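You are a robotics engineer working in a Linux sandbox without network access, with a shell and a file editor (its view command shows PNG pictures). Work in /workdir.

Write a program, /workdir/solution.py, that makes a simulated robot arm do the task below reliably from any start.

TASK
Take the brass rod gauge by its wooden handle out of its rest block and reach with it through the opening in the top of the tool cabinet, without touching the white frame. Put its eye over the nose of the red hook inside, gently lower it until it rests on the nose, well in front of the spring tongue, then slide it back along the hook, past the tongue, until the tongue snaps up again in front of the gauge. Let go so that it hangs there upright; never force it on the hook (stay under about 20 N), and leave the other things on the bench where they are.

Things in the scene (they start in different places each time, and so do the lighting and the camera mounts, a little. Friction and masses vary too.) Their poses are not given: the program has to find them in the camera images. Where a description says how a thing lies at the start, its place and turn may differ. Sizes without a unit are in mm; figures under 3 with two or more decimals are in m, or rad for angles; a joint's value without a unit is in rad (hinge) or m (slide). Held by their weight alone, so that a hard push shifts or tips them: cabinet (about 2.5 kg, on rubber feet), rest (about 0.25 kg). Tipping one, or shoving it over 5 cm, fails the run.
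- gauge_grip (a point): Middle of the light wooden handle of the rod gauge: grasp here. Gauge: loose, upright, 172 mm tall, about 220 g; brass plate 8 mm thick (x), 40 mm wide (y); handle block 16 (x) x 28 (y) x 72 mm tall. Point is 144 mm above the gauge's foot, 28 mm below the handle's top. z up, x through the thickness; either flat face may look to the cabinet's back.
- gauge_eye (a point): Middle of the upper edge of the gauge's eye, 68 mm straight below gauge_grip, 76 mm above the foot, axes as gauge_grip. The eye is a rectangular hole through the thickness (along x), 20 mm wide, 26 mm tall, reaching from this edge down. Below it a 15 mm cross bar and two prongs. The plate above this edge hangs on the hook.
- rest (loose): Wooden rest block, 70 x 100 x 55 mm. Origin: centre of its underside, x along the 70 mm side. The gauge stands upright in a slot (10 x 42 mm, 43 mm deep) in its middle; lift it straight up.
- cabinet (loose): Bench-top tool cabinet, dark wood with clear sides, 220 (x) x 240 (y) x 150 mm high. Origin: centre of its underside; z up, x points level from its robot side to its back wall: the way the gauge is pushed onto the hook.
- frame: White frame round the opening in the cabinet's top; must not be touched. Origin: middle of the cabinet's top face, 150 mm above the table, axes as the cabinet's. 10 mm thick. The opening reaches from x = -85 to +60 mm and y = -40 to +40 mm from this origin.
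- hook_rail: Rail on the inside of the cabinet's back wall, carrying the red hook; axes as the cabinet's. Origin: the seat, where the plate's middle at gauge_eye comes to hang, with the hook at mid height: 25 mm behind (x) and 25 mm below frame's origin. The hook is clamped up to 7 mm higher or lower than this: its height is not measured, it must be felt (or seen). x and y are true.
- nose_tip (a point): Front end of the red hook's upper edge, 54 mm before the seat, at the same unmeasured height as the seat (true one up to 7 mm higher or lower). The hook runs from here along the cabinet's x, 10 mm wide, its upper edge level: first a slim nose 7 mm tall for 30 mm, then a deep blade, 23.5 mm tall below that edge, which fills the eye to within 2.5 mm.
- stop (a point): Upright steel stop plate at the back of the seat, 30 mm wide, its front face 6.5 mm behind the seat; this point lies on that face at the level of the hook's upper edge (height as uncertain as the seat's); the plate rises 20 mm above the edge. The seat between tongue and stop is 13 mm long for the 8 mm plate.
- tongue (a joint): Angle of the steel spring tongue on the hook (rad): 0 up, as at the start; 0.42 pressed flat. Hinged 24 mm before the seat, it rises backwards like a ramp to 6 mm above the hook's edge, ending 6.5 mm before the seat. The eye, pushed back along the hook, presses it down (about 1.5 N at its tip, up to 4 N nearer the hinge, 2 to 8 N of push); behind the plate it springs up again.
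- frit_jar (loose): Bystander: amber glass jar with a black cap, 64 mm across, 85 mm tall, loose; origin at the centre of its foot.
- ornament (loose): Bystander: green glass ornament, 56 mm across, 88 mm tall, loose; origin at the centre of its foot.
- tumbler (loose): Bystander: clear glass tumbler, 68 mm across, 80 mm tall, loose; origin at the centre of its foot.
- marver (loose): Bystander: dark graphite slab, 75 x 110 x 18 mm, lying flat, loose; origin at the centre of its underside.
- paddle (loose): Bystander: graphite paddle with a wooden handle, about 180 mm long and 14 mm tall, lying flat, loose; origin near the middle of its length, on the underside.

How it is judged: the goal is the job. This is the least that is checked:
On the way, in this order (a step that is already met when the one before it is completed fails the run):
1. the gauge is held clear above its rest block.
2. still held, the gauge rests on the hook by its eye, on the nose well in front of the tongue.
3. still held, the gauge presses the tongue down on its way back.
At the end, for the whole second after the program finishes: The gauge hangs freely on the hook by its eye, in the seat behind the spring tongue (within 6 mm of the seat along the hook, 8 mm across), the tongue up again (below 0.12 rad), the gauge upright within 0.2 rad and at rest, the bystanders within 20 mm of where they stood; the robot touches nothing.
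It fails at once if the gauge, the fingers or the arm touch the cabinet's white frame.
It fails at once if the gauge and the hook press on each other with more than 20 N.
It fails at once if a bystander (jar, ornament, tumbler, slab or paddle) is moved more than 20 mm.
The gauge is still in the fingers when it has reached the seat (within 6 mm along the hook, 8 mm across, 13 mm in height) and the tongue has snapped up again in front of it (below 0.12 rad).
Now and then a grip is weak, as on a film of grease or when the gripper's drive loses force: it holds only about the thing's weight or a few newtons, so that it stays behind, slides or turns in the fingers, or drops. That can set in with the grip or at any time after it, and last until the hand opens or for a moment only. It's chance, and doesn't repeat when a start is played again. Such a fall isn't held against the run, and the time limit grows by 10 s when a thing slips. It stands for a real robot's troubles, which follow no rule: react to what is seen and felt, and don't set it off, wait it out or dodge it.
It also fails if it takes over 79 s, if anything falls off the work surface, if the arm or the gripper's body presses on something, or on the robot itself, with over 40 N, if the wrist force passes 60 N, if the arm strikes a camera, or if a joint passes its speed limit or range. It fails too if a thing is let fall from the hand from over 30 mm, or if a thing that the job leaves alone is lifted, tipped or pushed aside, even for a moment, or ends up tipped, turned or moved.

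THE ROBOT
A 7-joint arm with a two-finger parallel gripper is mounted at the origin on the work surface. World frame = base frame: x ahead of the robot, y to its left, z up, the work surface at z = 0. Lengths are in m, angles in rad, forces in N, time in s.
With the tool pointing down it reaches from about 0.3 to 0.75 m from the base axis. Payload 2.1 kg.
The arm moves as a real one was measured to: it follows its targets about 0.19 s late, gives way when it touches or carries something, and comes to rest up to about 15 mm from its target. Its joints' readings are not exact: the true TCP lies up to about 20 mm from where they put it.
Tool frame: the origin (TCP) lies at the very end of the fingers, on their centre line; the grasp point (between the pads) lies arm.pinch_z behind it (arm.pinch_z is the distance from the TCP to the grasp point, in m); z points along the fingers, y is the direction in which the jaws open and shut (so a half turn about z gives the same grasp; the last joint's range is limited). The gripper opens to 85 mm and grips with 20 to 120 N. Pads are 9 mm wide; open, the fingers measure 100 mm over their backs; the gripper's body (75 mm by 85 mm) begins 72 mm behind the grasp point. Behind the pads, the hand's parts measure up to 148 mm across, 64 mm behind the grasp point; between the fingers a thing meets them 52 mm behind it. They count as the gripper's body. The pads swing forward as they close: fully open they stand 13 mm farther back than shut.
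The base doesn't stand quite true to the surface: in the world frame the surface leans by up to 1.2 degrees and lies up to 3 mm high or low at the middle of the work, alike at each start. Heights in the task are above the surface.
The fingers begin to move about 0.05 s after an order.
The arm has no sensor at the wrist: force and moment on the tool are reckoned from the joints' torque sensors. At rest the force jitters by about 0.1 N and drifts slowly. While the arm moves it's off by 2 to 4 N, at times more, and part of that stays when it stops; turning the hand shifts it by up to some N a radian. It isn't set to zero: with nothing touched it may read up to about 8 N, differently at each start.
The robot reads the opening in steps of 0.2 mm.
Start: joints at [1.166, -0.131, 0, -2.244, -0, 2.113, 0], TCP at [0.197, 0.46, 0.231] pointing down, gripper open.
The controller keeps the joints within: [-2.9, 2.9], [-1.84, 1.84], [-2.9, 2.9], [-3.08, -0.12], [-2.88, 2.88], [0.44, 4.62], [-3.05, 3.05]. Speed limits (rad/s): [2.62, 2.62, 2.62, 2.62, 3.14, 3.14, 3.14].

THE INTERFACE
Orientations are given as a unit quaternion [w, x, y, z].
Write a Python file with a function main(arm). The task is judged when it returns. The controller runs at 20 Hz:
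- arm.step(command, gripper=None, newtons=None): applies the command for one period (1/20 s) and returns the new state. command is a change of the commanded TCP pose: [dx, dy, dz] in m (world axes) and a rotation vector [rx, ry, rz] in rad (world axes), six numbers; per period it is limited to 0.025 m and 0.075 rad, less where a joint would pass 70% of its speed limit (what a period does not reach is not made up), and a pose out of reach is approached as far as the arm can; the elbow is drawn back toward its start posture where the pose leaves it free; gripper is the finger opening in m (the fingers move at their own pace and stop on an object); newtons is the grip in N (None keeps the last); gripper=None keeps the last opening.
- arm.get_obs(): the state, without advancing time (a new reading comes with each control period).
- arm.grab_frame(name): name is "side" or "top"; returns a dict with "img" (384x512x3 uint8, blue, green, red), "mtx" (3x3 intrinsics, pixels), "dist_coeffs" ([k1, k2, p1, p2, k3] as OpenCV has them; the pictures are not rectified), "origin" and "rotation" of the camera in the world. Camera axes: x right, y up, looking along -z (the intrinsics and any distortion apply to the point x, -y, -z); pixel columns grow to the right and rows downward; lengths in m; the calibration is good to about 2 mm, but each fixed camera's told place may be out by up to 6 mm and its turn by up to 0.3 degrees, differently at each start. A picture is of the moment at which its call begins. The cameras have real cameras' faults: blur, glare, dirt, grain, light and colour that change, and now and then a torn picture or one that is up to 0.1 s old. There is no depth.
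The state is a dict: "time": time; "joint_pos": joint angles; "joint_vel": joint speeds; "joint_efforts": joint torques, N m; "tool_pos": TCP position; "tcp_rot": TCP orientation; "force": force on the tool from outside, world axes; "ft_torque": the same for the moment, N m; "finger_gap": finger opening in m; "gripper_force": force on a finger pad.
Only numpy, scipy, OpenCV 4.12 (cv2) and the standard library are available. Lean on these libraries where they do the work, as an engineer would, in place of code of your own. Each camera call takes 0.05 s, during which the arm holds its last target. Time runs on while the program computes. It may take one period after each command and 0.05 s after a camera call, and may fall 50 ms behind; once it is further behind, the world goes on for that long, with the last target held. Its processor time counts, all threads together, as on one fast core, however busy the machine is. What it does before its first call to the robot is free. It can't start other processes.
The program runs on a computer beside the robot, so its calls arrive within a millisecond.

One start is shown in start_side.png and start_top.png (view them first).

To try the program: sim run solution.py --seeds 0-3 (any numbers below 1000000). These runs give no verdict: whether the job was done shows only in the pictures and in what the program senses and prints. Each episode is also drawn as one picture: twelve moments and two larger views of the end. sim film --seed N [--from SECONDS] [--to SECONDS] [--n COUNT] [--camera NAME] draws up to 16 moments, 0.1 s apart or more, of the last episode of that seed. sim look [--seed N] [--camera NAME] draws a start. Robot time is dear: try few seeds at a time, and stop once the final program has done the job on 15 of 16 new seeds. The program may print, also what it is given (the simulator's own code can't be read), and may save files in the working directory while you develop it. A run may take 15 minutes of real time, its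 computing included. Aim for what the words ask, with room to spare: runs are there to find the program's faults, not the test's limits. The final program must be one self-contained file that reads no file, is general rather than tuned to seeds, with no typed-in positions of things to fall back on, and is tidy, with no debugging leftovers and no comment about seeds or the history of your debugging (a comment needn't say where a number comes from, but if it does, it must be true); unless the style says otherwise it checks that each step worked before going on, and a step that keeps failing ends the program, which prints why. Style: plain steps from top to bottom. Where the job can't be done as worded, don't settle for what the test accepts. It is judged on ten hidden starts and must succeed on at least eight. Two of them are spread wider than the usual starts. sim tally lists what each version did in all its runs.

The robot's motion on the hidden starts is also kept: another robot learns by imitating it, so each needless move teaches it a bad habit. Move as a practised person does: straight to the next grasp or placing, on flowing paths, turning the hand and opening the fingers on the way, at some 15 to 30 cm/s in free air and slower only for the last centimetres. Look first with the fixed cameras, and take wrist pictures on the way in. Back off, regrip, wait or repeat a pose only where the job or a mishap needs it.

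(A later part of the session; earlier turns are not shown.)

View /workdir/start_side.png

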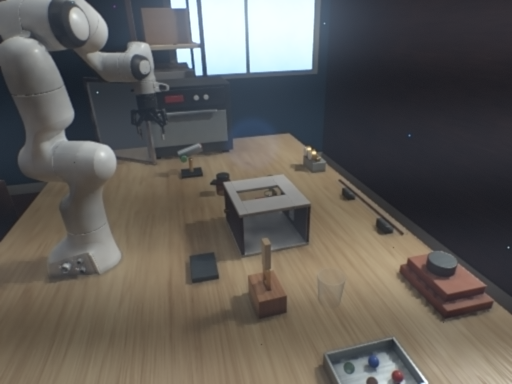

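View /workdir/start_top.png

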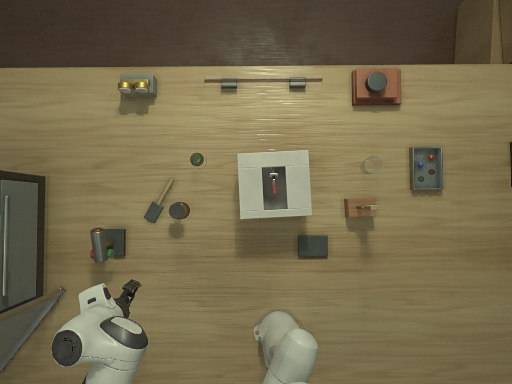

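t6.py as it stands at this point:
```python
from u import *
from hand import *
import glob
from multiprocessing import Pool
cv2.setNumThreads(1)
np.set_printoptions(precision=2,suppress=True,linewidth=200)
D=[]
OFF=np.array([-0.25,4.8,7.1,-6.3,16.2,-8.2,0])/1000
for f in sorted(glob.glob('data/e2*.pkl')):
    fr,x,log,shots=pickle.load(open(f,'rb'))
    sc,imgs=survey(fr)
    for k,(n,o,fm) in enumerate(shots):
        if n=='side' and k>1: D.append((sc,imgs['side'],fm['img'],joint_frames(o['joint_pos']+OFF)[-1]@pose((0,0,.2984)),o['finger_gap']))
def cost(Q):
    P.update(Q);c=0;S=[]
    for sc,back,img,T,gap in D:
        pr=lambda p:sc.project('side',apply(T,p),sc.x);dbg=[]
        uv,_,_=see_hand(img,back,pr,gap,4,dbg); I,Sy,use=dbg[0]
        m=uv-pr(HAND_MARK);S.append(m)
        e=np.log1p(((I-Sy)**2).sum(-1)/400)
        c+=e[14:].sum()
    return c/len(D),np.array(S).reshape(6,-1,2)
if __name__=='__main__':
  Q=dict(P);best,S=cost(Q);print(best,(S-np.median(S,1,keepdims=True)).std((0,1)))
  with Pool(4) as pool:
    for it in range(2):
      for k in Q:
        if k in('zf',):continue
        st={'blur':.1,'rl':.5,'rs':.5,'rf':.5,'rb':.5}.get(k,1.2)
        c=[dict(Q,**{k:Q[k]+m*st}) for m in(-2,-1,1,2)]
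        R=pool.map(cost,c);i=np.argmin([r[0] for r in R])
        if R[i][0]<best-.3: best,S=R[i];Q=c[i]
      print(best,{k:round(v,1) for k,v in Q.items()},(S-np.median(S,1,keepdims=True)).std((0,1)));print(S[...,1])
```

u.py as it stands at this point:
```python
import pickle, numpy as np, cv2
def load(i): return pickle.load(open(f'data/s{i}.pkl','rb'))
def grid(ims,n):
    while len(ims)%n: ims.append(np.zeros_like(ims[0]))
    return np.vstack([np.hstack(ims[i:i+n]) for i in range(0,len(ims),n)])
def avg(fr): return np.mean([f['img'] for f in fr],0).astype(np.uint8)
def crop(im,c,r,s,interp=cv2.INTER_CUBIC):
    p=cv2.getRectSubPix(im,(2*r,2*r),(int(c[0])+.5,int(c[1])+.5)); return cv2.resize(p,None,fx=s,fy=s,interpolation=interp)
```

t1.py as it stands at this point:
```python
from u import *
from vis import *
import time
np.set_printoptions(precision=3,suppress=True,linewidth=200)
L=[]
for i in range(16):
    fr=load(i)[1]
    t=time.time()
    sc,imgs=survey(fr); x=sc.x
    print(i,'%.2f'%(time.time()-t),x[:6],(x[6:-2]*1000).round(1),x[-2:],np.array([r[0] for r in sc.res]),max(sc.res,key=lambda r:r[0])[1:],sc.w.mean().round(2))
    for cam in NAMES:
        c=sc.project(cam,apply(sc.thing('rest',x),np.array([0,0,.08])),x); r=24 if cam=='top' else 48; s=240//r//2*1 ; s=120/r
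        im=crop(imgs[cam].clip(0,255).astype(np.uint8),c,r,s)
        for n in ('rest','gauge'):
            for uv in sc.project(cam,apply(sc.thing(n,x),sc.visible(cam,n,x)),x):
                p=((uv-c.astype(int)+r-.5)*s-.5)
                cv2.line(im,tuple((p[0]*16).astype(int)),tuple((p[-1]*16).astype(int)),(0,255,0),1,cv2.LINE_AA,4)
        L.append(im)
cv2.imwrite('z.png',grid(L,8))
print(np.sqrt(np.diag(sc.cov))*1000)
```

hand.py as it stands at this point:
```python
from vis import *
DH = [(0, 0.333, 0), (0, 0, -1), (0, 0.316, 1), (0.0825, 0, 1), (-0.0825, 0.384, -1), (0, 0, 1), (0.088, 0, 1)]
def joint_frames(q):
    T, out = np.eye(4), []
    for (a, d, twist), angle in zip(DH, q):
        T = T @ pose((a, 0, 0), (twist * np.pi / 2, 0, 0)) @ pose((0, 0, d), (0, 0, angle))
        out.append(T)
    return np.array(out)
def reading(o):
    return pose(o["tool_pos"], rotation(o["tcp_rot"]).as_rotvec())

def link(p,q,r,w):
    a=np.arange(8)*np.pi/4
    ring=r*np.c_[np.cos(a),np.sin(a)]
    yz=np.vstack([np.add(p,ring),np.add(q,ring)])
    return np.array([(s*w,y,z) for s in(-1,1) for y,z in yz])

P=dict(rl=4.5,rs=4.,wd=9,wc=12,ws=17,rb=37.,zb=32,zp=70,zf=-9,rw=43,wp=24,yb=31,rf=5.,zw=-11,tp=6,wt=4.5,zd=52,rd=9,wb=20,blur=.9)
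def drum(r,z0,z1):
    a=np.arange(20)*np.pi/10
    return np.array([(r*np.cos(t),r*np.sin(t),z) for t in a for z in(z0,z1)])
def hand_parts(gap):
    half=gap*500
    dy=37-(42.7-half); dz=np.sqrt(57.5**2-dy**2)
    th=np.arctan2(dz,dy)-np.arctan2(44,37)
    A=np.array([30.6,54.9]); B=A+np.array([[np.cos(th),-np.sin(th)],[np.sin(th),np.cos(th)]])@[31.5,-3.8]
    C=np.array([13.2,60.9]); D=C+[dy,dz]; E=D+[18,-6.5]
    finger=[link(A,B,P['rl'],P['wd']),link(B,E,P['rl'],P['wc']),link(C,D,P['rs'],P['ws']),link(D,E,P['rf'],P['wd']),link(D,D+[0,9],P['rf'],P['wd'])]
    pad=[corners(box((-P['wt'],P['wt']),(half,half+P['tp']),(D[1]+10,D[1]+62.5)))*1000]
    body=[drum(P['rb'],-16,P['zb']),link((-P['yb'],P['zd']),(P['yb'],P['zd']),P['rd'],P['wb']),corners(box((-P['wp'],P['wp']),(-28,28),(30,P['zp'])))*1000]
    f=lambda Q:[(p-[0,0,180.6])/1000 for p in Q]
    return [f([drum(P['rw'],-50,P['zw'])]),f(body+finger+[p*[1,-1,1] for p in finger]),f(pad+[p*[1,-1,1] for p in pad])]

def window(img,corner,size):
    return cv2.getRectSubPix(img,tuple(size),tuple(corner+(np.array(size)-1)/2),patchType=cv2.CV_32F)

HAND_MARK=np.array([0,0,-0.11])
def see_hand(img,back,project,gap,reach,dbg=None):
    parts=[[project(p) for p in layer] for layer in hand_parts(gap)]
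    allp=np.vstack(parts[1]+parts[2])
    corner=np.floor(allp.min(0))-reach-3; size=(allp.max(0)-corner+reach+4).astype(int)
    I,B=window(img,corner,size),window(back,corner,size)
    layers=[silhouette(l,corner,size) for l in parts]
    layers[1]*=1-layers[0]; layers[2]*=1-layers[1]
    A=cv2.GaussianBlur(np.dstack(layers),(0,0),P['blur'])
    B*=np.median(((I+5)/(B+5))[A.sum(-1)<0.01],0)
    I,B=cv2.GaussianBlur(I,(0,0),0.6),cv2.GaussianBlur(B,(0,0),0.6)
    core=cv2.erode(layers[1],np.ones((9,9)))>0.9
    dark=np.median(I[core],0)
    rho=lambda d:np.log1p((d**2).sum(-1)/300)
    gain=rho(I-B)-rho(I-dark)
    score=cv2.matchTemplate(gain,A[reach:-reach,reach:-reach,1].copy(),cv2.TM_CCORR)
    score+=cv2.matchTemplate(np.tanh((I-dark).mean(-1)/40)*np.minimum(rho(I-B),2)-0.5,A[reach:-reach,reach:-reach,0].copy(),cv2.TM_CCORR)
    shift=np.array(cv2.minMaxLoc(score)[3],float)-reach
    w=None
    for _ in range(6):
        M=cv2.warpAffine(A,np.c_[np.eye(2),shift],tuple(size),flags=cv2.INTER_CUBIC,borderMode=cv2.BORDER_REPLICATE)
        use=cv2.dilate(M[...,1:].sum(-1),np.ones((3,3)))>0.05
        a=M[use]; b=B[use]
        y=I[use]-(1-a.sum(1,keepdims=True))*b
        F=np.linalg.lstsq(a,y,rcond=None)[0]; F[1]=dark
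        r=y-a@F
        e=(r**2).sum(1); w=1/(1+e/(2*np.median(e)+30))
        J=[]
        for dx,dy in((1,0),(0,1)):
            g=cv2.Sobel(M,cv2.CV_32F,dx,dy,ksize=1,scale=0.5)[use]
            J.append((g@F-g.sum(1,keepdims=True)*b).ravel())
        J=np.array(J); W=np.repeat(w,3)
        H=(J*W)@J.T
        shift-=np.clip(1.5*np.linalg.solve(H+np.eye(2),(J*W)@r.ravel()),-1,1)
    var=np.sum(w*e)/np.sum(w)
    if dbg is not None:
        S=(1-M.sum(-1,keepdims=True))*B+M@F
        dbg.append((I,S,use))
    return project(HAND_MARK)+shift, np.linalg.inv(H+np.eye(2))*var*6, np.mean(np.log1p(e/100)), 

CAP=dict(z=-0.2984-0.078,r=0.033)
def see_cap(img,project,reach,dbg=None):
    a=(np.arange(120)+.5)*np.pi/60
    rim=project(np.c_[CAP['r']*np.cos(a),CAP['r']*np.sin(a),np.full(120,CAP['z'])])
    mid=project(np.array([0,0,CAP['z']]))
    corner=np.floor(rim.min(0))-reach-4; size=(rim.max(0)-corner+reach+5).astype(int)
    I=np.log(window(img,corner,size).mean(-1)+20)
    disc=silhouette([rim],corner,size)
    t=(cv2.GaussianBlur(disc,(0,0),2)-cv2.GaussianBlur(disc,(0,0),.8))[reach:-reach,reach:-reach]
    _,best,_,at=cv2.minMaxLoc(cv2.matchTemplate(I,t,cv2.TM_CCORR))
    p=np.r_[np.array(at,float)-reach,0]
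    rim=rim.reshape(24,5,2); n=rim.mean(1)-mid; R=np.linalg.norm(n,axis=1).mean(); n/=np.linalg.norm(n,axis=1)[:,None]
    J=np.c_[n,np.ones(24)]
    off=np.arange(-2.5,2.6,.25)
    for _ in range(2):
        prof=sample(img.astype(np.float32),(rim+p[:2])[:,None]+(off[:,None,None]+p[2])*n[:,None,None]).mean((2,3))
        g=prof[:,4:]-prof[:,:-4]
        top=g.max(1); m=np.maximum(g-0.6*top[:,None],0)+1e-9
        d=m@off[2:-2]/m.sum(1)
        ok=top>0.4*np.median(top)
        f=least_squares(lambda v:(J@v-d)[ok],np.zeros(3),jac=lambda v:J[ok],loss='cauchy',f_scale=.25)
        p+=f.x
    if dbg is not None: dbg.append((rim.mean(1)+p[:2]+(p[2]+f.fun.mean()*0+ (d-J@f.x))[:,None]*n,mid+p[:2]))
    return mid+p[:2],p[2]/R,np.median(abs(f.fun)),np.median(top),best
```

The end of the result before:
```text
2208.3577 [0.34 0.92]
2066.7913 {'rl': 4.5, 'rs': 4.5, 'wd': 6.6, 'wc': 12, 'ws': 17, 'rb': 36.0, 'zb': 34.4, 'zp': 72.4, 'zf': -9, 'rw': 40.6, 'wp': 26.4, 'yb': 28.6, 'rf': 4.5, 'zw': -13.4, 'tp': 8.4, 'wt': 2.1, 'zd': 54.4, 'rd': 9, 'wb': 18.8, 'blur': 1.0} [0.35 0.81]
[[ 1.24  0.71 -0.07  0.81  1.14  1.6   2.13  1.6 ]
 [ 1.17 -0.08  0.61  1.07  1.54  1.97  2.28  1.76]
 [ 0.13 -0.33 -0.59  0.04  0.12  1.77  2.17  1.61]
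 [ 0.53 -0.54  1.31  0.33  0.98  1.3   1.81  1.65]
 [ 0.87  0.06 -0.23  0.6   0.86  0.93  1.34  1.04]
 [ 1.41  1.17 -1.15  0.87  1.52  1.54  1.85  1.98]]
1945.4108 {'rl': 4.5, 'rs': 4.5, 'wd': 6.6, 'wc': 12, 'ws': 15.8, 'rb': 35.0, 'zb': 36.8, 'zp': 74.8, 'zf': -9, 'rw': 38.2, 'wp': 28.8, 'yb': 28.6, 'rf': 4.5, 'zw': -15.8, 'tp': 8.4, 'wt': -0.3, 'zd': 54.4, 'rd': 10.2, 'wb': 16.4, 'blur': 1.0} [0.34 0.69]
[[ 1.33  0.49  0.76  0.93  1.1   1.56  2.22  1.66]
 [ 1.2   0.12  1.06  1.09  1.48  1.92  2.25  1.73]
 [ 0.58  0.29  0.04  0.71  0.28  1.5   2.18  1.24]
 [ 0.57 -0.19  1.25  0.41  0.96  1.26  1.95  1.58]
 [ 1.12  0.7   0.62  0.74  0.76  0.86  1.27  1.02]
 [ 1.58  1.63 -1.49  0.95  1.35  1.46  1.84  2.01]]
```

```bash
cd /workdir; python3 - <<'E'
s=open('hand.py').read()
s=s.replace("rs=4.,wd=9,wc=12,ws=17,rb=37.,zb=32,zp=70","rs=4.5,wd=7,wc=12,ws=17,rb=36.5,zb=34,zp=73").replace("wp=24,yb=31,rf=5.,zw=-11,tp=6,wt=4.5,zd=52,rd=9,wb=20,blur=.9","wp=27,yb=29,rf=4.5,zw=-12,tp=7,wt=4.5,zd=54,rd=9,wb=19,blur=1.")
s=s.replace("use=cv2.dilate(M[...,1:].sum(-1),np.ones((3,3)))>0.05","use=(cv2.dilate(M[...,1:].sum(-1),np.ones((3,3)))>0.05)&(cv2.dilate(M[...,0],np.ones((5,5)))<0.05)")
s=s.replace("F=np.linalg.lstsq(a,y,rcond=None)[0]; F[1]=dark","F=np.zeros((3,3),np.float32);F[1:]=np.linalg.lstsq(a[:,1:],y,rcond=None)[0]; F[1]=dark if DARK else F[1]")
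s=s.replace("HAND_MARK=","DARK=True\nHAND_MARK=")
open('hand.py','w').write(s)
E
cat > t7.py <<'E'
from t6 import *
import hand
for d in (True,False):
    hand.DARK=d
    S=[];C=[]
    for sc,back,img,T,gap in D:
        pr=lambda p:sc.project('side',apply(T,p),sc.x)
        uv,c,_=see_hand(img,back,pr,gap,6);S.append(uv-pr(HAND_MARK));C.append(np.sqrt(np.diag(c)))
    S=np.array(S).reshape(6,-1,2);C=np.array(C).reshape(6,-1,2)
    print(np.hstack([S[...,0],S[...,1],C[...,1]]))
E
python3 t7.py
```

```text
[[-0.42 -0.49  0.37 -0.59 -0.57 -0.4  -0.39 -0.36  1.32  0.72  0.2   0.85  1.18  1.72  2.12  1.69  0.13  0.22  0.4   0.08  0.06  0.06  0.06  0.05]
 [-0.36 -0.31 -0.08 -0.37 -0.44 -0.34 -0.08 -0.32  1.28  0.74  1.66  1.12  1.56  2.01  2.3   1.79  0.14  0.32  0.27  0.1   0.07  0.07  0.07  0.06]
 [-0.37 -0.59 -0.07 -0.4   0.11  0.12  0.93  0.55  1.65  1.65  0.67  0.99  0.92  1.8   2.17  1.66  0.3   0.3   0.31  0.17  0.16  0.09  0.1   0.13]
 [-0.12 -0.04  0.2  -0.26 -0.2  -0.32 -0.36 -0.23  0.94 -0.    0.89  0.46  0.99  1.38  1.95  1.62  0.16  0.3   0.29  0.09  0.07  0.06  0.07  0.06]
 [-1.11 -1.12 -0.74 -1.38 -1.26 -1.58 -1.92 -1.38  1.26  0.07  0.37  0.77  0.88  0.94  1.41  1.03  0.15  0.36  0.29  0.11  0.1   0.07  0.07  0.08]
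 [-1.57 -1.71 -1.25 -1.78 -1.87 -1.84 -1.82 -1.87  1.74  1.11 -4.89  0.91  1.52  1.62  1.89  1.98  0.15  0.17  0.27  0.06  0.07  0.06  0.06  0.07]]
[[-0.43 -0.52  0.46 -0.59 -0.57 -0.39 -0.38 -0.37  1.35  0.61  0.86  0.87  1.2   1.75  2.37  1.71  0.12  0.23  0.32  0.08  0.06  0.06  0.07  0.05]
 [-0.35 -0.33 -0.08 -0.36 -0.46 -0.33 -0.05 -0.31  1.25  0.74  1.8   1.17  1.59  2.03  2.48  1.83  0.13  0.32  0.28  0.1   0.08  0.07  0.07  0.06]
 [-0.24 -0.34 -0.   -0.37  0.1   0.11  0.92  0.55  1.85  2.02  0.48  0.91  0.92  1.75  2.12  1.63  0.28  0.3   0.29  0.15  0.16  0.09  0.1   0.12]
 [-0.15 -0.05  0.21 -0.26 -0.2  -0.33 -0.36 -0.23  0.96  0.02  0.93  0.5   0.99  1.44  2.14  1.63  0.18  0.33  0.3   0.09  0.07  0.06  0.08  0.06]
 [-1.11 -1.07 -0.68 -1.36 -1.27 -1.59 -1.91 -1.38  1.14  0.26  1.15  0.79  0.9   0.98  1.5   1.09  0.12  0.35  0.25  0.11  0.1   0.07  0.07  0.09]
 [-1.56 -1.71 -1.17 -1.77 -1.88 -1.84 -1.82 -1.87  1.77  1.18 -1.41  0.97  1.62  1.66  1.99  2.07  0.16  0.2   0.26  0.07  0.07  0.06  0.07  0.08]]
```

```bash
cd /workdir; cat > p1_vision.py <<'E'
"""Hang the rod gauge on the hook inside the tool cabinet.

The two fixed cameras locate the cabinet and the rest block. On the way they also watch the hand
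(the gripper from the side, the wrist's dark cap from above), so that things, cameras and joint
readings all end up in one consistent estimate. The hook's height and the stop are found by feel.
"""
import itertools

import cv2
import numpy as np
from scipy.optimize import least_squares
from scipy.spatial.transform import Rotation


class Failed(Exception):
    """A step did not work, and the job cannot go on."""


# ---------------------------------------------------------------- geometry

def pose(position=(0, 0, 0), rotvec=(0, 0, 0)):
    T = np.eye(4)
    T[:3, :3] = cv2.Rodrigues(np.array(rotvec, float))[0]
    T[:3, 3] = position
    return T


def quat_pose(position, quat):
    return pose(position, Rotation.from_quat(np.roll(quat, -1)).as_rotvec())


def rotvec(matrix):
    return Rotation.from_matrix(matrix[:3, :3]).as_rotvec()


def apply(T, points):
    return np.asarray(points) @ T[:3, :3].T + T[:3, 3]


inv = np.linalg.inv


def box(x, y, z):
    """The eight corners, in m, of a box given by its three ranges in mm."""
    return np.array(list(itertools.product(x, y, z))) / 1000


def hidden(points, eye, solid):
    """Which of the points a box hides from the eye."""
    t = (np.array([solid[0] + 2e-4, solid[-1] - 2e-4])[:, None] - points) / (eye - points + 1e-12)
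    return np.maximum(t.min(0).max(1), 0) < t.max(0).min(1)


def edge_pieces(corners, length):
    """The edges between a box's corners, cut into pieces of five points each."""
    pieces = []
    for p, q in itertools.combinations(np.unique(corners, axis=0), 2):
        if (p != q).sum() == 1:
            count = 5 * max(1, round(np.linalg.norm(q - p) / length))
            along = 0.06 + 0.88 * (np.arange(count) + 0.5) / count
            pieces.append((p + along[:, None] * (q - p)).reshape(-1, 5, 3))
    return np.concatenate(pieces)


# ---------------------------------------------------------------- the things, in their own frames

CABINET = box((-110, 110), (-120, 120), (0, 150))
CABINET_TOP = box((-110, 110), (-120, 120), [150])
OPENING = box((-85, 60), (-40, 40), [150])
NOSE_TIP_X, SEAT_X, HOOK_Z = -0.029, 0.025, 0.125
REST = box((-35, 35), (-50, 50), (0, 55))
SLOT_FLOOR = 0.012
HANDLE = box((-8, 8), (-14, 14), (100, 172))    # the gauge's frame has its origin at the foot
PLATE = box((-4, 4), (-20, 20), (0, 100))
GRIP_Z, EYE_Z = 0.144, 0.076

SOLIDS = {"cabinet": [CABINET], "rest": [REST], "gauge": [HANDLE, PLATE]}
EDGES = {"cabinet": np.concatenate([edge_pieces(CABINET_TOP, 0.05), edge_pieces(OPENING, 0.05)]),
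         "rest": edge_pieces(REST, 0.035), "gauge": edge_pieces(HANDLE, 0.035)}

# ---------------------------------------------------------------- the robot

LINKS = [pose((a, 0, 0), (twist * np.pi / 2, 0, 0)) @ pose((0, 0, d)) for a, d, twist in [
    (0, 0.333, 0), (0, 0, -1), (0, 0.316, 1), (0.0825, 0, 1), (-0.0825, 0.384, -1), (0, 0, 1), (0.088, 0, 1)]]
TOOL = pose((0, 0, 0.2984))
DOWN = pose(rotvec=np.array([1, 1, 0]) * np.pi / np.sqrt(2))    # fingers down, jaws along x
CAP = pose((0, 0, -0.3699), (0, -0.195, 0))    # the wrist's cap in the tool frame with joint 7 at zero
CAP_RADII = (0.0345, 0.0338)
HAND_MARK = np.array([0, 0, -0.11])    # the point of the gripper whose place in a picture is reported
HAND_LENGTH = 178.6    # mm from the gripper's base to the TCP


def jacobian(joints):
    """How the TCP shifts and turns with each joint."""
    T, frames = np.eye(4), []
    for link, angle in zip(LINKS, joints):
        T = T @ link @ pose(rotvec=(0, 0, angle))
        frames.append(T)
    axes, origins = np.array(frames)[:, :3, 2], np.array(frames)[:, :3, 3]
    return np.hstack([np.cross(axes, (T @ TOOL)[:3, 3] - origins), axes]).T


class Reading:
    """One state of the robot."""

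    def __init__(self, obs):
        self.time, self.gap = obs["time"], obs["finger_gap"]
        self.joints, self.force = np.array(obs["joint_pos"]), np.array(obs["force"])
        self.pose = quat_pose(obs["tool_pos"], obs["tcp_rot"])
        self.jacobian = jacobian(self.joints)
        self.velocity = self.jacobian[:3] @ obs["joint_vel"]


def gripper_shape(gap):
    """The gripper's black parts and its grey fingertips as convex point sets in the tool frame."""
    ring = np.array([(np.cos(a), np.sin(a)) for a in np.arange(16) * np.pi / 8])

    def bar(p, q, radius, depth):
        return np.array([(x, y, z) for x in (-depth, depth) for y, z in np.vstack([p + radius * ring, q + radius * ring])])

    half = gap * 500
    swing = np.array([half - 5.7, np.sqrt(57.5 ** 2 - (half - 5.7) ** 2)])
    angle = np.arctan2(swing[1], swing[0]) - np.arctan2(44, 37)
    drive, inner = np.array([30.6, 54.9]), np.array([13.2, 60.9])
    knuckle = drive + 31.7 * np.array([np.cos(angle - 0.12), np.sin(angle - 0.12)])
    root = inner + swing
    outer = root + (18, -6.5)
    finger = [bar(drive, knuckle, 4.5, 7), bar(knuckle, outer, 4.5, 12), bar(inner, root, 4.5, 17),
              bar(root, outer, 4.5, 7), bar(root, root + (0, 9), 4.5, 7)]
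    tip = box((-4.5, 4.5), (half, half + 7), (root[1] + 10, root[1] + 61)) * 1000
    body = [np.array([(x, y, z) for x, y in 36.5 * ring for z in (-16, 34)]),
            bar(np.array([-29, 54]), np.array([29, 54]), 9, 19), box((-27, 27), (-28, 28), (30, 73)) * 1000]
    layers = [body + finger + [part * (1, -1, 1) for part in finger], [tip, tip * (1, -1, 1)]]
    return [[(part - (0, 0, HAND_LENGTH)) / 1000 for part in layer] for layer in layers]


# ---------------------------------------------------------------- the estimate

CAMERAS = ("top", "side")

# Each unknown's expected value and spread. The surface's lean and the joints' offsets start from
# a calibration of this cell with its own cameras, and are refined in each run.
UNKNOWNS = {
    "cabinet": ([0] * 3, [0.05, 0.05, 0.3]),    # x, y, turn
    "rest": ([0] * 3, [0.05, 0.05, 0.3]),
    "surface": ([0.0008, -0.0115, 0.0125], [0.0015, 0.002, 0.002]),    # height, lean about x and y
    "top": ([0] * 6, [0.003] * 6),    # error of the camera's told place and turn
    "side": ([0] * 6, [0.003] * 6),
    "top bloom": ([0], [0.3]),    # pixels by which bright things look too large
    "side bloom": ([0], [0.3]),
    "joints": ([0, 0.0048, 0.0071, -0.0063, 0.0162, -0.0082, 0], [0.002] * 7),
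}
EXPECTED, SPREAD = (np.concatenate(column).astype(float) for column in zip(*UNKNOWNS.values()))
AT = {name: slice(end - len(mean), end) for (name, (mean, _)), end in
      zip(UNKNOWNS.items(), np.cumsum([len(mean) for mean, _ in UNKNOWNS.values()]))}


class Estimate:
    """Where everything is, for one set of values of the unknowns."""

    def __init__(self, lenses, values):
        self.lenses, self.values = lenses, values

    def __getitem__(self, name):
        return self.values[AT[name]]

    def moved(self, change):
        return Estimate(self.lenses, self.values + change)

    def placing(self, name, place):
        values = self.values.copy()
        values[AT[name]] = place
        return Estimate(self.lenses, values)

    def thing(self, name):
        """Pose of the cabinet, the rest, or the gauge standing in the rest."""
        if name == "gauge":
            return self.thing("rest") @ pose((0, 0, SLOT_FLOOR))
        (height, *lean), (x, y, turn) = self["surface"], self[name]
        return pose((0.5, 0, height), (*lean, 0)) @ pose((x - 0.5, y, 0), (0, 0, turn))

    def hand(self, reading):
        error = reading.jacobian @ self["joints"]
        T = pose(rotvec=error[3:]) @ reading.pose
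        T[:3, 3] = reading.pose[:3, 3] + error[:3]
        return T

    def camera(self, name):
        return self.lenses[name][0] @ pose(self[name][:3], self[name][3:])

    def view(self, camera, frame):
        """A function from points in a frame to pixels of a camera."""
        T, (_, mtx, (k1, k2, p1, p2, k3)) = inv(self.camera(camera)) @ frame, self.lenses[camera]

        def project(points):
            p = apply(T, points)
            xy = p[..., :2] / p[..., 2:]
            r2 = (xy ** 2).sum(-1, keepdims=True)
            xy = xy * (1 + r2 * (k1 + r2 * (k2 + r2 * k3)) + 2 * (xy @ (p2, p1))[..., None]) + r2 * (p2, p1)
            return xy * np.diag(mtx)[:2] + mtx[:2, 2]
        return project

    def blocked(self, camera, points, things):
        """Which world points the things hide from a camera."""
        eye, out = self.camera(camera)[:3, 3], np.zeros(len(points), bool)
        for name in things:
            local = inv(self.thing(name))
            for solid in SOLIDS[name]:
                out |= hidden(apply(local, points), apply(local, eye), solid)
        return out

    def edges(self, camera, name):
        """A thing's edge pieces that a camera sees, and their pixels."""
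        points = apply(self.thing(name), EDGES[name]).reshape(-1, 3)
        pixels = self.view(camera, self.thing(name))(EDGES[name])
        seen = ~self.blocked(camera, points, SOLIDS).reshape(-1, 5).any(1)
        seen &= np.linalg.norm(pixels[:, 0] - pixels[:, -1], axis=-1) > 2
        return EDGES[name][seen], pixels[seen]

    def refined(self, errors, prior, covariance):
        """The values that best fit a prior and errors(estimate), given in standard deviations."""
        start = errors(self)
        slope = np.array([errors(self.moved(d)) - start for d in np.eye(len(SPREAD)) * 1e-6]).T / 1e-6
        known, weight = inv(covariance), np.ones(len(start))
        for _ in range(8):
            covariance = inv(known + slope.T @ (slope * weight[:, None]))
            change = -covariance @ (slope.T @ (weight * start) + known @ (self.values - prior))
            weight = 1 / (1 + ((start + slope @ change) / 1.5) ** 2)
        return self.moved(change), covariance


# ---------------------------------------------------------------- pictures

def merge(frames):
    """The median of a burst of pictures, brought to the same exposure."""
    images = [frame["img"].astype(np.float32) for frame in frames]
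    level = np.median([image.mean() for image in images])
    return np.median([image * (level / image.mean()) for image in images], 0).astype(np.float32)


def sample(image, pixels):
    where = pixels.reshape(len(pixels), -1, 2).astype(np.float32)
    values = cv2.remap(image, where, None, cv2.INTER_LINEAR, borderMode=cv2.BORDER_REPLICATE)
    return values.reshape(*pixels.shape[:-1], -1)


def blur(image, sigma):
    return cv2.GaussianBlur(image.astype(np.float32), (0, 0), sigma)


class Window:
    """The part of a picture around some pixels."""

    def __init__(self, pixels, margin):
        self.corner = np.floor(pixels.min(0)) - margin
        self.size = (np.ceil(pixels.max(0)) + margin + 1 - self.corner).astype(int)

    def cut(self, image):
        centre = self.corner + (self.size - 1) / 2
        return cv2.getRectSubPix(image, tuple(self.size), tuple(centre), patchType=cv2.CV_32F)

    def cover(self, outlines):
        """How much of each pixel the convex outlines cover."""
        fine = np.zeros(self.size[::-1] * 4, np.uint8)
        for outline in outlines:
            hull = cv2.convexHull(np.int32(((outline - self.corner) * 4 + 1.5) * 16))
            cv2.fillConvexPoly(fine, hull, 255, cv2.LINE_8, 4)
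        return cv2.resize(fine, tuple(self.size), interpolation=cv2.INTER_AREA).astype(np.float32) / 255


def redness(image):
    """A measure in which the rest block stands out from the bench, in light or shadow."""
    level = np.log(blur(image, 0.7) + 20)
    return level[..., 2] - 1.2 * level[..., 1]


def edge_profiles(image, pixels, reach):
    """Across each edge piece: offsets, edge strength and brightness step there, and the normal."""
    along = pixels[:, -1] - pixels[:, 0]
    normal = along[:, ::-1] * (1, -1) / np.linalg.norm(along, axis=1, keepdims=True)
    offsets = np.arange(-reach - 0.5, reach + 0.6, 0.5)
    colour = sample(image, pixels[:, None] + offsets[:, None, None] * normal[:, None, None]).mean(2)
    step = colour[:, 2:] - colour[:, :-2]
    grey = step.mean(-1)
    return offsets[1:-1], np.sqrt(grey ** 2 + 3 * ((step - grey[..., None]) ** 2).sum(-1)), grey, normal


def best_shift(image, pixels, reach):
    """The shift in the picture that lays the most edge pieces on edges."""
    offsets, strength, _, normal = edge_profiles(image, pixels, np.ceil(1.5 * reach))
    shifts = np.mgrid[-reach:reach + 0.1:0.5, -reach:reach + 0.1:0.5].reshape(2, -1).T
    score = sum(np.interp(shifts @ n, offsets, s / (s + 15)) for n, s in zip(normal, strength))
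    return shifts[score.argmax()]


def find_edges(image, pixels, reach):
    """For each edge piece: the edge found nearby, its normal, its weight and its bright side."""
    offsets, strength, grey, normal = edge_profiles(image, pixels, reach + 0.5)
    inner = strength[:, 1:-1]
    peak = (inner >= strength[:, :-2]) & (inner > strength[:, 2:])
    i, k = np.arange(len(pixels)), (inner * peak * np.exp(-(offsets[1:-1] / reach) ** 2)).argmax(1)
    before, top, after = strength[i, k], strength[i, k + 1], strength[i, k + 2]
    good = peak[i, k] & (top > 3)
    offset = good * (offsets[k + 1] + 0.25 * (before - after) / np.minimum(before - 2 * top + after, -1e-6))
    weight = good / np.hypot(0.2, 3 / (top + 1e-6))
    return pixels.mean(1) + offset[:, None] * normal, normal, weight, np.tanh(grey[i, k + 1] / 10)


def find_cap(image, project, reach=9):
    """The pixel of the middle of the wrist's cap, or None."""
    angles = np.arange(120) * np.pi / 60
    rim = project(np.c_[np.cos(angles), np.sin(angles), 0 * angles] * (*CAP_RADII, 0))
    middle, window = project(np.zeros(3)), Window(rim, reach + 4)
    disc = window.cover([rim])
    pattern = (blur(disc, 2) - blur(disc, 0.8))[reach:-reach, reach:-reach]
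    match = cv2.matchTemplate(np.log(window.cut(image).mean(-1) + 20), pattern, cv2.TM_CCORR)
    shift = np.array([*cv2.minMaxLoc(match)[3], reach], float) - reach    # right, down, outward
    rim, grey = rim.reshape(24, 5, 2), image.astype(np.float32).mean(-1)
    outward = rim.mean(1) - middle
    outward /= np.linalg.norm(outward, axis=1, keepdims=True)
    offsets = np.arange(-2.5, 2.6, 0.25)
    for _ in range(2):
        across = (offsets[:, None, None] + shift[2]) * outward[:, None, None]
        level = sample(grey, (rim + shift[:2])[:, None] + across).mean((2, 3))
        rise = level[:, 4:] - level[:, :-4]
        step = rise.max(1)
        crest = np.maximum(rise - 0.6 * step[:, None], 0) + 1e-9
        good = step >= 0.4 * abs(np.median(step))
        if good.sum() < 16:
            return None
        found, slope = (crest @ offsets[2:-2] / crest.sum(1))[good], np.c_[outward, np.ones(24)][good]
        fit = least_squares(lambda v: slope @ v - found, np.zeros(3), lambda v: slope, loss="cauchy", f_scale=0.25)
        shift += fit.x
    if np.median(abs(fit.fun)) > 0.35 or abs(shift[2]) > 0.8:
        return None
    return middle + shift[:2]


def find_gripper(image, background, project, gap, reach=7):
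    """The pixel of HAND_MARK and its covariance, from the gripper's outline against the background."""
    black, grey = ([project(part) for part in layer] for layer in gripper_shape(gap))
    window = Window(np.vstack(black + grey), reach + 3)
    body = window.cover(black)
    layers = blur(np.dstack([body, window.cover(grey) * (1 - body)]), 1.0)
    seen, behind = blur(window.cut(image), 0.6), blur(window.cut(background), 0.6)
    behind *= np.median(((seen + 5) / (behind + 5))[layers.sum(-1) < 0.01], 0)
    dark = np.median(seen[cv2.erode(body, np.ones((9, 9))) > 0.9], 0)
    gain = np.log1p(((seen - behind) ** 2).sum(-1) / 300) - np.log1p(((seen - dark) ** 2).sum(-1) / 300)
    match = cv2.matchTemplate(gain, layers[reach:-reach, reach:-reach, 0].copy(), cv2.TM_CCORR)
    shift = np.array(cv2.minMaxLoc(match)[3], float) - reach
    below_flange = np.arange(window.size[1])[:, None] > project([0, 0, -0.16])[1] - window.corner[1]
    for _ in range(6):
        moved = cv2.warpAffine(layers, np.c_[np.eye(2), shift], tuple(window.size), flags=cv2.INTER_CUBIC)
        use = (cv2.dilate(moved.sum(-1), np.ones((3, 3))) > 0.05) & below_flange
        share, back = moved[use], behind[use]
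        own = seen[use] - (1 - share.sum(1, keepdims=True)) * back
        colours = np.linalg.lstsq(share, own, rcond=None)[0]
        misfit = own - share @ colours
        square = (misfit ** 2).sum(1)
        weight = 1 / (1 + square / (2 * np.median(square) + 30))
        slopes = [cv2.Sobel(moved, cv2.CV_32F, *d, ksize=1, scale=0.5)[use] for d in ((1, 0), (0, 1))]
        slope = np.array([(s @ colours - s.sum(1, keepdims=True) * back).ravel() for s in slopes])
        weighted = slope * np.repeat(weight, 3)
        spread = inv(weighted @ slope.T + np.eye(2))
        shift -= np.clip(1.5 * spread @ weighted @ misfit.ravel(), -1, 1)
    return project(HAND_MARK) + shift, 50 * np.average(square, weights=weight) * spread + np.diag([0.15, 0.3]) ** 2


# ---------------------------------------------------------------- finding the things

CELL = 0.004    # size of a pixel in a plan view
REACH = 0.8    # nothing farther from the base is looked for


def plan_view(image, estimate, height):
    """The top picture redrawn on a level plane, and the world point of each of its pixels."""
    points = np.moveaxis(np.mgrid[0.15:REACH + 0.12:CELL, -0.66:0.66:CELL, height:height + 1], 0, -1)[:, :, 0]
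    return sample(image, estimate.view("top", np.eye(4))(points))[..., 0], points


def best_places(plan, points, paint, radius, turns, count):
    """The places (x, y, turn) at which a plan view looks most like a painted pattern."""
    n = round(radius / CELL)
    u, v = np.mgrid[-n:n + 1, -n:n + 1] * CELL
    scores = []
    for c, s in zip(np.cos(turns), np.sin(turns)):
        pattern = blur(paint(c * u + s * v, c * v - s * u), 0.8)
        likeness = np.maximum(cv2.matchTemplate(plan, pattern, cv2.TM_CCOEFF_NORMED), 0)
        scores.append(cv2.matchTemplate(plan, pattern, cv2.TM_CCOEFF) * likeness ** 2)
    score, turn, centres = np.max(scores, 0), np.argmax(scores, 0), points[n:-n, n:-n, :2]
    score[np.linalg.norm(centres, axis=-1) > REACH] = -1
    places = []
    for _ in range(count):
        i = np.unravel_index(score.argmax(), score.shape)
        places.append(np.array([*centres[i], turns[turn[i]]]))
        score[np.linalg.norm(centres - centres[i], axis=-1) < 0.06] = -1
    return places


def within(x, y, corners):
    return (x > corners[0, 0]) & (x < corners[-1, 0]) & (y > corners[0, 1]) & (y < corners[-1, 1])


def match_rest(estimate, red, guess):
    """How well the rest block's outline fits both pictures near a guess, and where it fits best."""
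    shifts = np.mgrid[-0.027:0.028:0.0015, -0.027:0.028:0.0015, 0:1].reshape(3, -1).T
    turns = np.radians(np.arange(-90, 90, 7.5))
    turned = [estimate.placing("rest", (*guess[:2], turn)) for turn in turns]
    block = apply(turned[0].thing("rest"), REST)
    in_view = 1 - estimate.blocked("side", block, ["cabinet"]).mean()
    score, weights = np.zeros((len(turns), len(shifts))), {"top": 1, "side": 0.7 * in_view ** 3}
    for camera, radius, reach in (("top", 22, 9), ("side", 34, 14)):
        project = estimate.view(camera, np.eye(4))
        middle = project(block.mean(0))
        window, seen = Window(middle[None], radius), Window(middle[None], radius + reach).cut(red[camera])
        moves = project(block.mean(0) + shifts) - middle + reach
        for k, trial in enumerate(turned):
            outline = window.cover([project(apply(trial.thing("rest"), REST))])
            pattern = blur(outline * (1 - window.cover([project(apply(trial.thing("gauge"), HANDLE))])), 0.8)
            near = np.uint8(cv2.dilate(outline, np.ones((9, 9))) > 0.5)
            match = np.nan_to_num(cv2.matchTemplate(seen, pattern, cv2.TM_CCOEFF_NORMED, mask=near), posinf=0)
            score[k] += weights[camera] / sum(weights.values()) * sample(match, moves[None])[0, :, 0]
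    k, j = np.unravel_index(score.argmax(), score.shape)
    return score[k, j], (*(guess[:2] + shifts[j, :2]), turns[k])


def fit_edges(estimate, images, groups, reaches):
    """Fit the things' edges to both pictures. Each group of things is first shifted as a whole,
    by up to so many pixels in each camera. Returns the estimate, its covariance and the share of
    each thing's edges that was found."""
    shifts = {}
    for names, limits in groups.items():
        for camera, limit in zip(CAMERAS, limits):
            pixels = np.concatenate([estimate.edges(camera, name)[1] for name in names])
            shift = best_shift(images[camera], pixels, limit) if len(pixels) else 0
            shifts.update({(camera, name): shift for name in names})
    prior = EXPECTED.copy()
    for name in ("cabinet", "rest"):
        prior[AT[name]] = estimate[name]
    for reach in reaches:
        found = []
        for (camera, name), shift in shifts.items():
            pieces, pixels = estimate.edges(camera, name)
            if len(pieces):
                found.append((camera, name, pieces.mean(1), *find_edges(images[camera], pixels + shift, reach)))
        shifts = dict.fromkeys(shifts, 0)

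        def errors(trial):
            return np.concatenate([
                weight * (((trial.view(camera, trial.thing(name))(points) - at) * normal).sum(1)
                          - bright * trial[camera + " bloom"])
                for camera, name, points, at, normal, weight, bright in found])
        estimate, covariance = estimate.refined(errors, prior, np.diag(SPREAD ** 2))
    misfit = errors(estimate)
    good, owner = (misfit != 0) & (abs(misfit) < 2), np.concatenate([[f[1]] * len(f[2]) for f in found])
    return estimate, covariance, {name: good[owner == name].mean() for name in set(owner)}


def survey(frames):
    """Find the cabinet and the rest with its gauge in a burst of pictures from each camera."""
    images = {camera: merge(frames[camera]) for camera in CAMERAS}
    lenses = {camera: (quat_pose(frame["origin"], frame["rotation"]) @ pose(rotvec=(np.pi, 0, 0)),
                       np.array(frame["mtx"]), frame["dist_coeffs"]) for camera, (frame, *_) in frames.items()}
    estimate = Estimate(lenses, EXPECTED)

    plan, points = plan_view(np.log(images["top"][..., 0] + 20), estimate, CABINET[-1, 2])
    place, = best_places(plan, points, lambda x, y: within(x, y, CABINET) & ~within(x, y, OPENING),
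                         0.15, np.radians(np.arange(-60, 61, 4)), 1)
    estimate, _, _ = fit_edges(estimate.placing("cabinet", place), images, {("cabinet",): (2, 8)}, (3, 2, 1.5))

    red = {camera: redness(images[camera]) for camera in CAMERAS}
    plan, points = plan_view(red["top"], estimate, 0.8 * REST[-1, 2])
    local, bench = apply(inv(estimate.thing("cabinet")), points), np.median(plan)
    plan = np.where(within(local[..., 0], local[..., 1], 1.2 * CABINET), bench, np.maximum(plan, bench - 0.05))
    guesses = best_places(plan, points, lambda x, y: within(x, y, 1.07 * REST),
                          0.075, np.radians(np.arange(-90, 90, 15)), 4)
    likeness, place = max(match_rest(estimate, red, guess) for guess in guesses)
    estimate, covariance, shares = fit_edges(estimate.placing("rest", place), images,
                                             {("cabinet",): (0, 0), ("rest", "gauge"): (1, 2)}, (2, 1.5, 1.5))
    return images, estimate, covariance, likeness, shares
E
cat > t1.py <<'E'
from u import *
from p1_vision import *
import time,glob
np.set_printoptions(precision=3,suppress=True,linewidth=200)
L=[]
for i,fr in enumerate([load(i)[1] for i in range(16)]+[pickle.load(open(f,'rb'))[0] for f in sorted(glob.glob('data/e2*'))]):
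    t=time.time()
    imgs,e,cov,lk,sh=survey(fr); x=e.values
    print(i,'%.2f'%(time.time()-t),x[:6],(x[6:21]*1000).round(1),round(lk,2),{k:round(float(v),2) for k,v in sorted(sh.items())})
    for cam in CAMERAS:
        c=e.view(cam,e.thing('rest'))([0,0,.08]); r=24 if cam=='top' else 48; s=120/r
        im=crop(imgs[cam].clip(0,255).astype(np.uint8),c,r,s)
        for n in ('rest','gauge'):
            for uv in e.edges(cam,n)[1]:
                p=((uv-c.astype(int)+r-.5)*s-.5)
                cv2.line(im,tuple((p[1]*16).astype(int)),tuple((p[-2]*16).astype(int)),(0,255,0),1,cv2.LINE_AA,4)
        L.append(im)
cv2.imwrite('z.png',grid(L,8))
E
python3 t1.py
```

View /workdir/z.png

```text
0 0.63 [ 0.682 -0.039  0.221  0.504  0.356  0.039] [  0.1 -11.1  11.7   3.8  -0.5  -2.2  -0.2   4.2   2.2  -1.1  -1.9   3.1   0.6  -3.5  -0.3] 0.88 {np.str_('cabinet'): 0.79, np.str_('gauge'): 0.75, np.str_('rest'): 0.83}
1 0.61 [ 0.658 -0.062 -0.242  0.462 -0.291  0.023] [  1.1 -11.3  14.1   1.6   0.7   1.2  -0.1   0.1  -0.8   0.3  -0.7   1.6  -0.5   2.6  -2.7] 0.78 {np.str_('cabinet'): 0.93, np.str_('gauge'): 0.88, np.str_('rest'): 0.93}
2 0.59 [ 0.577  0.118 -0.21   0.446 -0.2    0.26 ] [ -0.  -10.1  13.8  -0.1  -1.2  -2.    3.4   0.1  -5.   -1.   -1.1  -0.8  -1.3   3.9   0.9] 0.74 {np.str_('cabinet'): 1.0, np.str_('gauge'): 0.78, np.str_('rest'): 0.94}
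3 0.61 [ 0.65   0.05   0.042  0.389 -0.237  0.155] [  1.4 -13.1  13.5  -0.7  -0.1   2.3   0.9  -1.9   0.1  -0.    0.5  -0.7   2.5   0.2  -0.6] 0.85 {np.str_('cabinet'): 1.0, np.str_('gauge'): 0.62, np.str_('rest'): 0.89}
4 0.63 [ 0.58  -0.012 -0.204  0.462  0.415 -0.141] [  1.9 -10.9  12.2  -0.4   0.5   4.   -1.   -0.5  -1.2   0.3   0.4  -0.   -1.7   1.5   0.3] 0.71 {np.str_('cabinet'): 0.96, np.str_('gauge'): 1.0, np.str_('rest'): 0.83}
5 0.61 [ 0.577 -0.016 -0.107  0.498 -0.337 -0.315] [  1.5 -12.4  12.5   2.8   0.6  -1.3   1.5   1.4  -3.7   0.1   2.4   4.2  -2.4   2.8   3.5] 0.8 {np.str_('cabinet'): 0.95, np.str_('gauge'): 0.79, np.str_('rest'): 0.64}
6 0.61 [ 0.521 -0.074 -0.062  0.385  0.38   0.129] [  0.9 -12.3  12.7  -2.5  -0.6  -0.1   1.3  -3.2   1.5  -0.1   1.6  -2.2  -0.4  -1.6  -0.2] 0.76 {np.str_('cabinet'): 1.0, np.str_('gauge'): 0.71, np.str_('rest'): 0.79}
7 0.59 [ 0.63   0.119 -0.136  0.371  0.241  0.21 ] [  1.  -11.6  12.9   1.4   1.2  -1.9  -1.2   0.7   0.6   1.    1.6   2.7  -2.4   1.1  -0.9] 0.76 {np.str_('cabinet'): 0.98, np.str_('gauge'): 0.67, np.str_('rest'): 0.81}
8 0.61 [ 0.617  0.103  0.142  0.569 -0.415 -0.284] [  1.4 -12.8  13.1   1.1   0.4   2.2   0.3   0.3  -1.7  -0.   -0.2   1.2   2.5   1.6   0.5] 0.83 {np.str_('cabinet'): 0.91, np.str_('gauge'): 0.67, np.str_('rest'): 0.63}
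9 0.63 [ 0.542  0.084  0.135  0.426  0.345 -0.327] [  1.3 -11.1  12.6   0.4   3.5   1.   -3.5   1.4   1.5   3.3   0.4   1.3  -0.4   2.3  -0.5] 0.58 {np.str_('cabinet'): 0.98, np.str_('gauge'): 0.88, np.str_('rest'): 0.91}
10 0.58 [ 0.596  0.097 -0.232  0.382 -0.419  0.316] [  1.7 -11.8  13.1  -0.1  -2.7   0.5   1.2   0.2  -2.4  -2.6   3.3   0.9  -1.9   0.4  -1.6] 0.72 {np.str_('cabinet'): 0.89, np.str_('gauge'): 0.83, np.str_('rest'): 0.83}
11 0.57 [ 0.66   0.052 -0.16   0.444  0.201  0.279] [ 0.9 -9.4 12.8  0.9  2.   0.1 -1.   2.8 -1.5  1.8 -0.4  1.3 -2.3  3.3  0.6] 0.87 {np.str_('cabinet'): 0.82, np.str_('gauge'): 0.72, np.str_('rest'): 0.91}
12 0.59 [ 0.662 -0.147 -0.18   0.501 -0.415 -0.054] [  0.8 -10.6  12.3  -1.7  -0.3  -1.5   0.   -0.6  -2.1   0.1   2.2  -0.8  -3.3   1.9   0.8] 0.86 {np.str_('cabinet'): 1.0, np.str_('gauge'): 0.83, np.str_('rest'): 0.89}
13 0.61 [ 0.639 -0.052 -0.12   0.535 -0.316  0.282] [  1.6 -11.2  13.3   0.6   0.8   2.   -1.9   0.4  -0.6   0.6   0.6   1.1  -0.9   2.4  -2.4] 0.78 {np.str_('cabinet'): 1.0, np.str_('gauge'): 0.92, np.str_('rest'): 0.97}
14 0.60 [ 0.588  0.025  0.186  0.519  0.26  -0.019] [  0.8 -11.8  12.2   2.   -0.8   0.5  -0.3   1.2  -3.2  -1.3  -1.2   1.3   1.2   1.8   0.8] 0.76 {np.str_('cabinet'): 1.0, np.str_('gauge'): 0.75, np.str_('rest'): 1.0}
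15 0.60 [ 0.535  0.065 -0.228  0.423 -0.316 -0.027] [  0.8 -11.2  12.6  -0.6   0.5   1.5  -0.   -0.4   1.9   0.6  -1.1  -1.1   0.8  -1.2  -0.5] 0.77 {np.str_('cabinet'): 0.98, np.str_('gauge'): 0.79, np.str_('rest'): 0.93}
16 0.58 [ 0.668  0.018  0.074  0.501  0.204 -0.317] [  1.8 -11.7  13.4   1.1  -0.2   0.1  -0.8   1.4  -1.1  -0.4   3.2   2.6  -2.1   1.6  -2.1] 0.85 {np.str_('cabinet'): 1.0, np.str_('gauge'): 0.75, np.str_('rest'): 0.81}
17 0.57 [ 0.54  -0.003 -0.194  0.445  0.347  0.182] [  1.  -11.3  12.9   1.4   0.7   0.5  -0.9   0.4  -4.2   0.3  -0.4   1.5  -0.7   4.8   0.6] 0.87 {np.str_('cabinet'): 1.0, np.str_('gauge'): 0.72, np.str_('rest'): 0.9}
18 0.58 [0.643 0.04  0.009 0.392 0.33  0.115] [  1.3 -12.7  11.5  -0.5   1.7   2.4  -0.3  -1.1   2.7   1.7  -0.5  -0.3   1.7  -2.3   2.9] 0.86 {np.str_('cabinet'): 0.93, np.str_('gauge'): 0.73, np.str_('rest'): 0.8}
19 0.59 [ 0.616  0.087 -0.209  0.445 -0.436  0.313] [  1.2 -10.4  12.8   1.7   1.2   2.7  -2.9   3.1   0.2   0.6  -1.8   1.3   1.4   1.4  -2.4] 0.7 {np.str_('cabinet'): 0.96, np.str_('gauge'): 0.71, np.str_('rest'): 0.92}
20 0.57 [ 0.668 -0.029 -0.067  0.535 -0.392 -0.268] [  0.7 -12.5  12.4  -0.6  -0.5  -3.5   1.3  -1.1   3.6  -0.2   3.2   0.8  -2.2  -4.   -0.6] 0.71 {np.str_('cabinet'): 1.0, np.str_('gauge'): 0.75, np.str_('rest'): 0.88}
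21 0.61 [ 0.658 -0.067  0.006  0.54  -0.362  0.163] [  0.5 -11.5  12.    2.8  -0.4  -0.9   0.1   3.9  -0.   -1.   -1.3   2.3   1.8  -1.6   0.7] 0.75 {np.str_('cabinet'): 1.0, np.str_('gauge'): 0.92, np.str_('rest'): 0.97}
```

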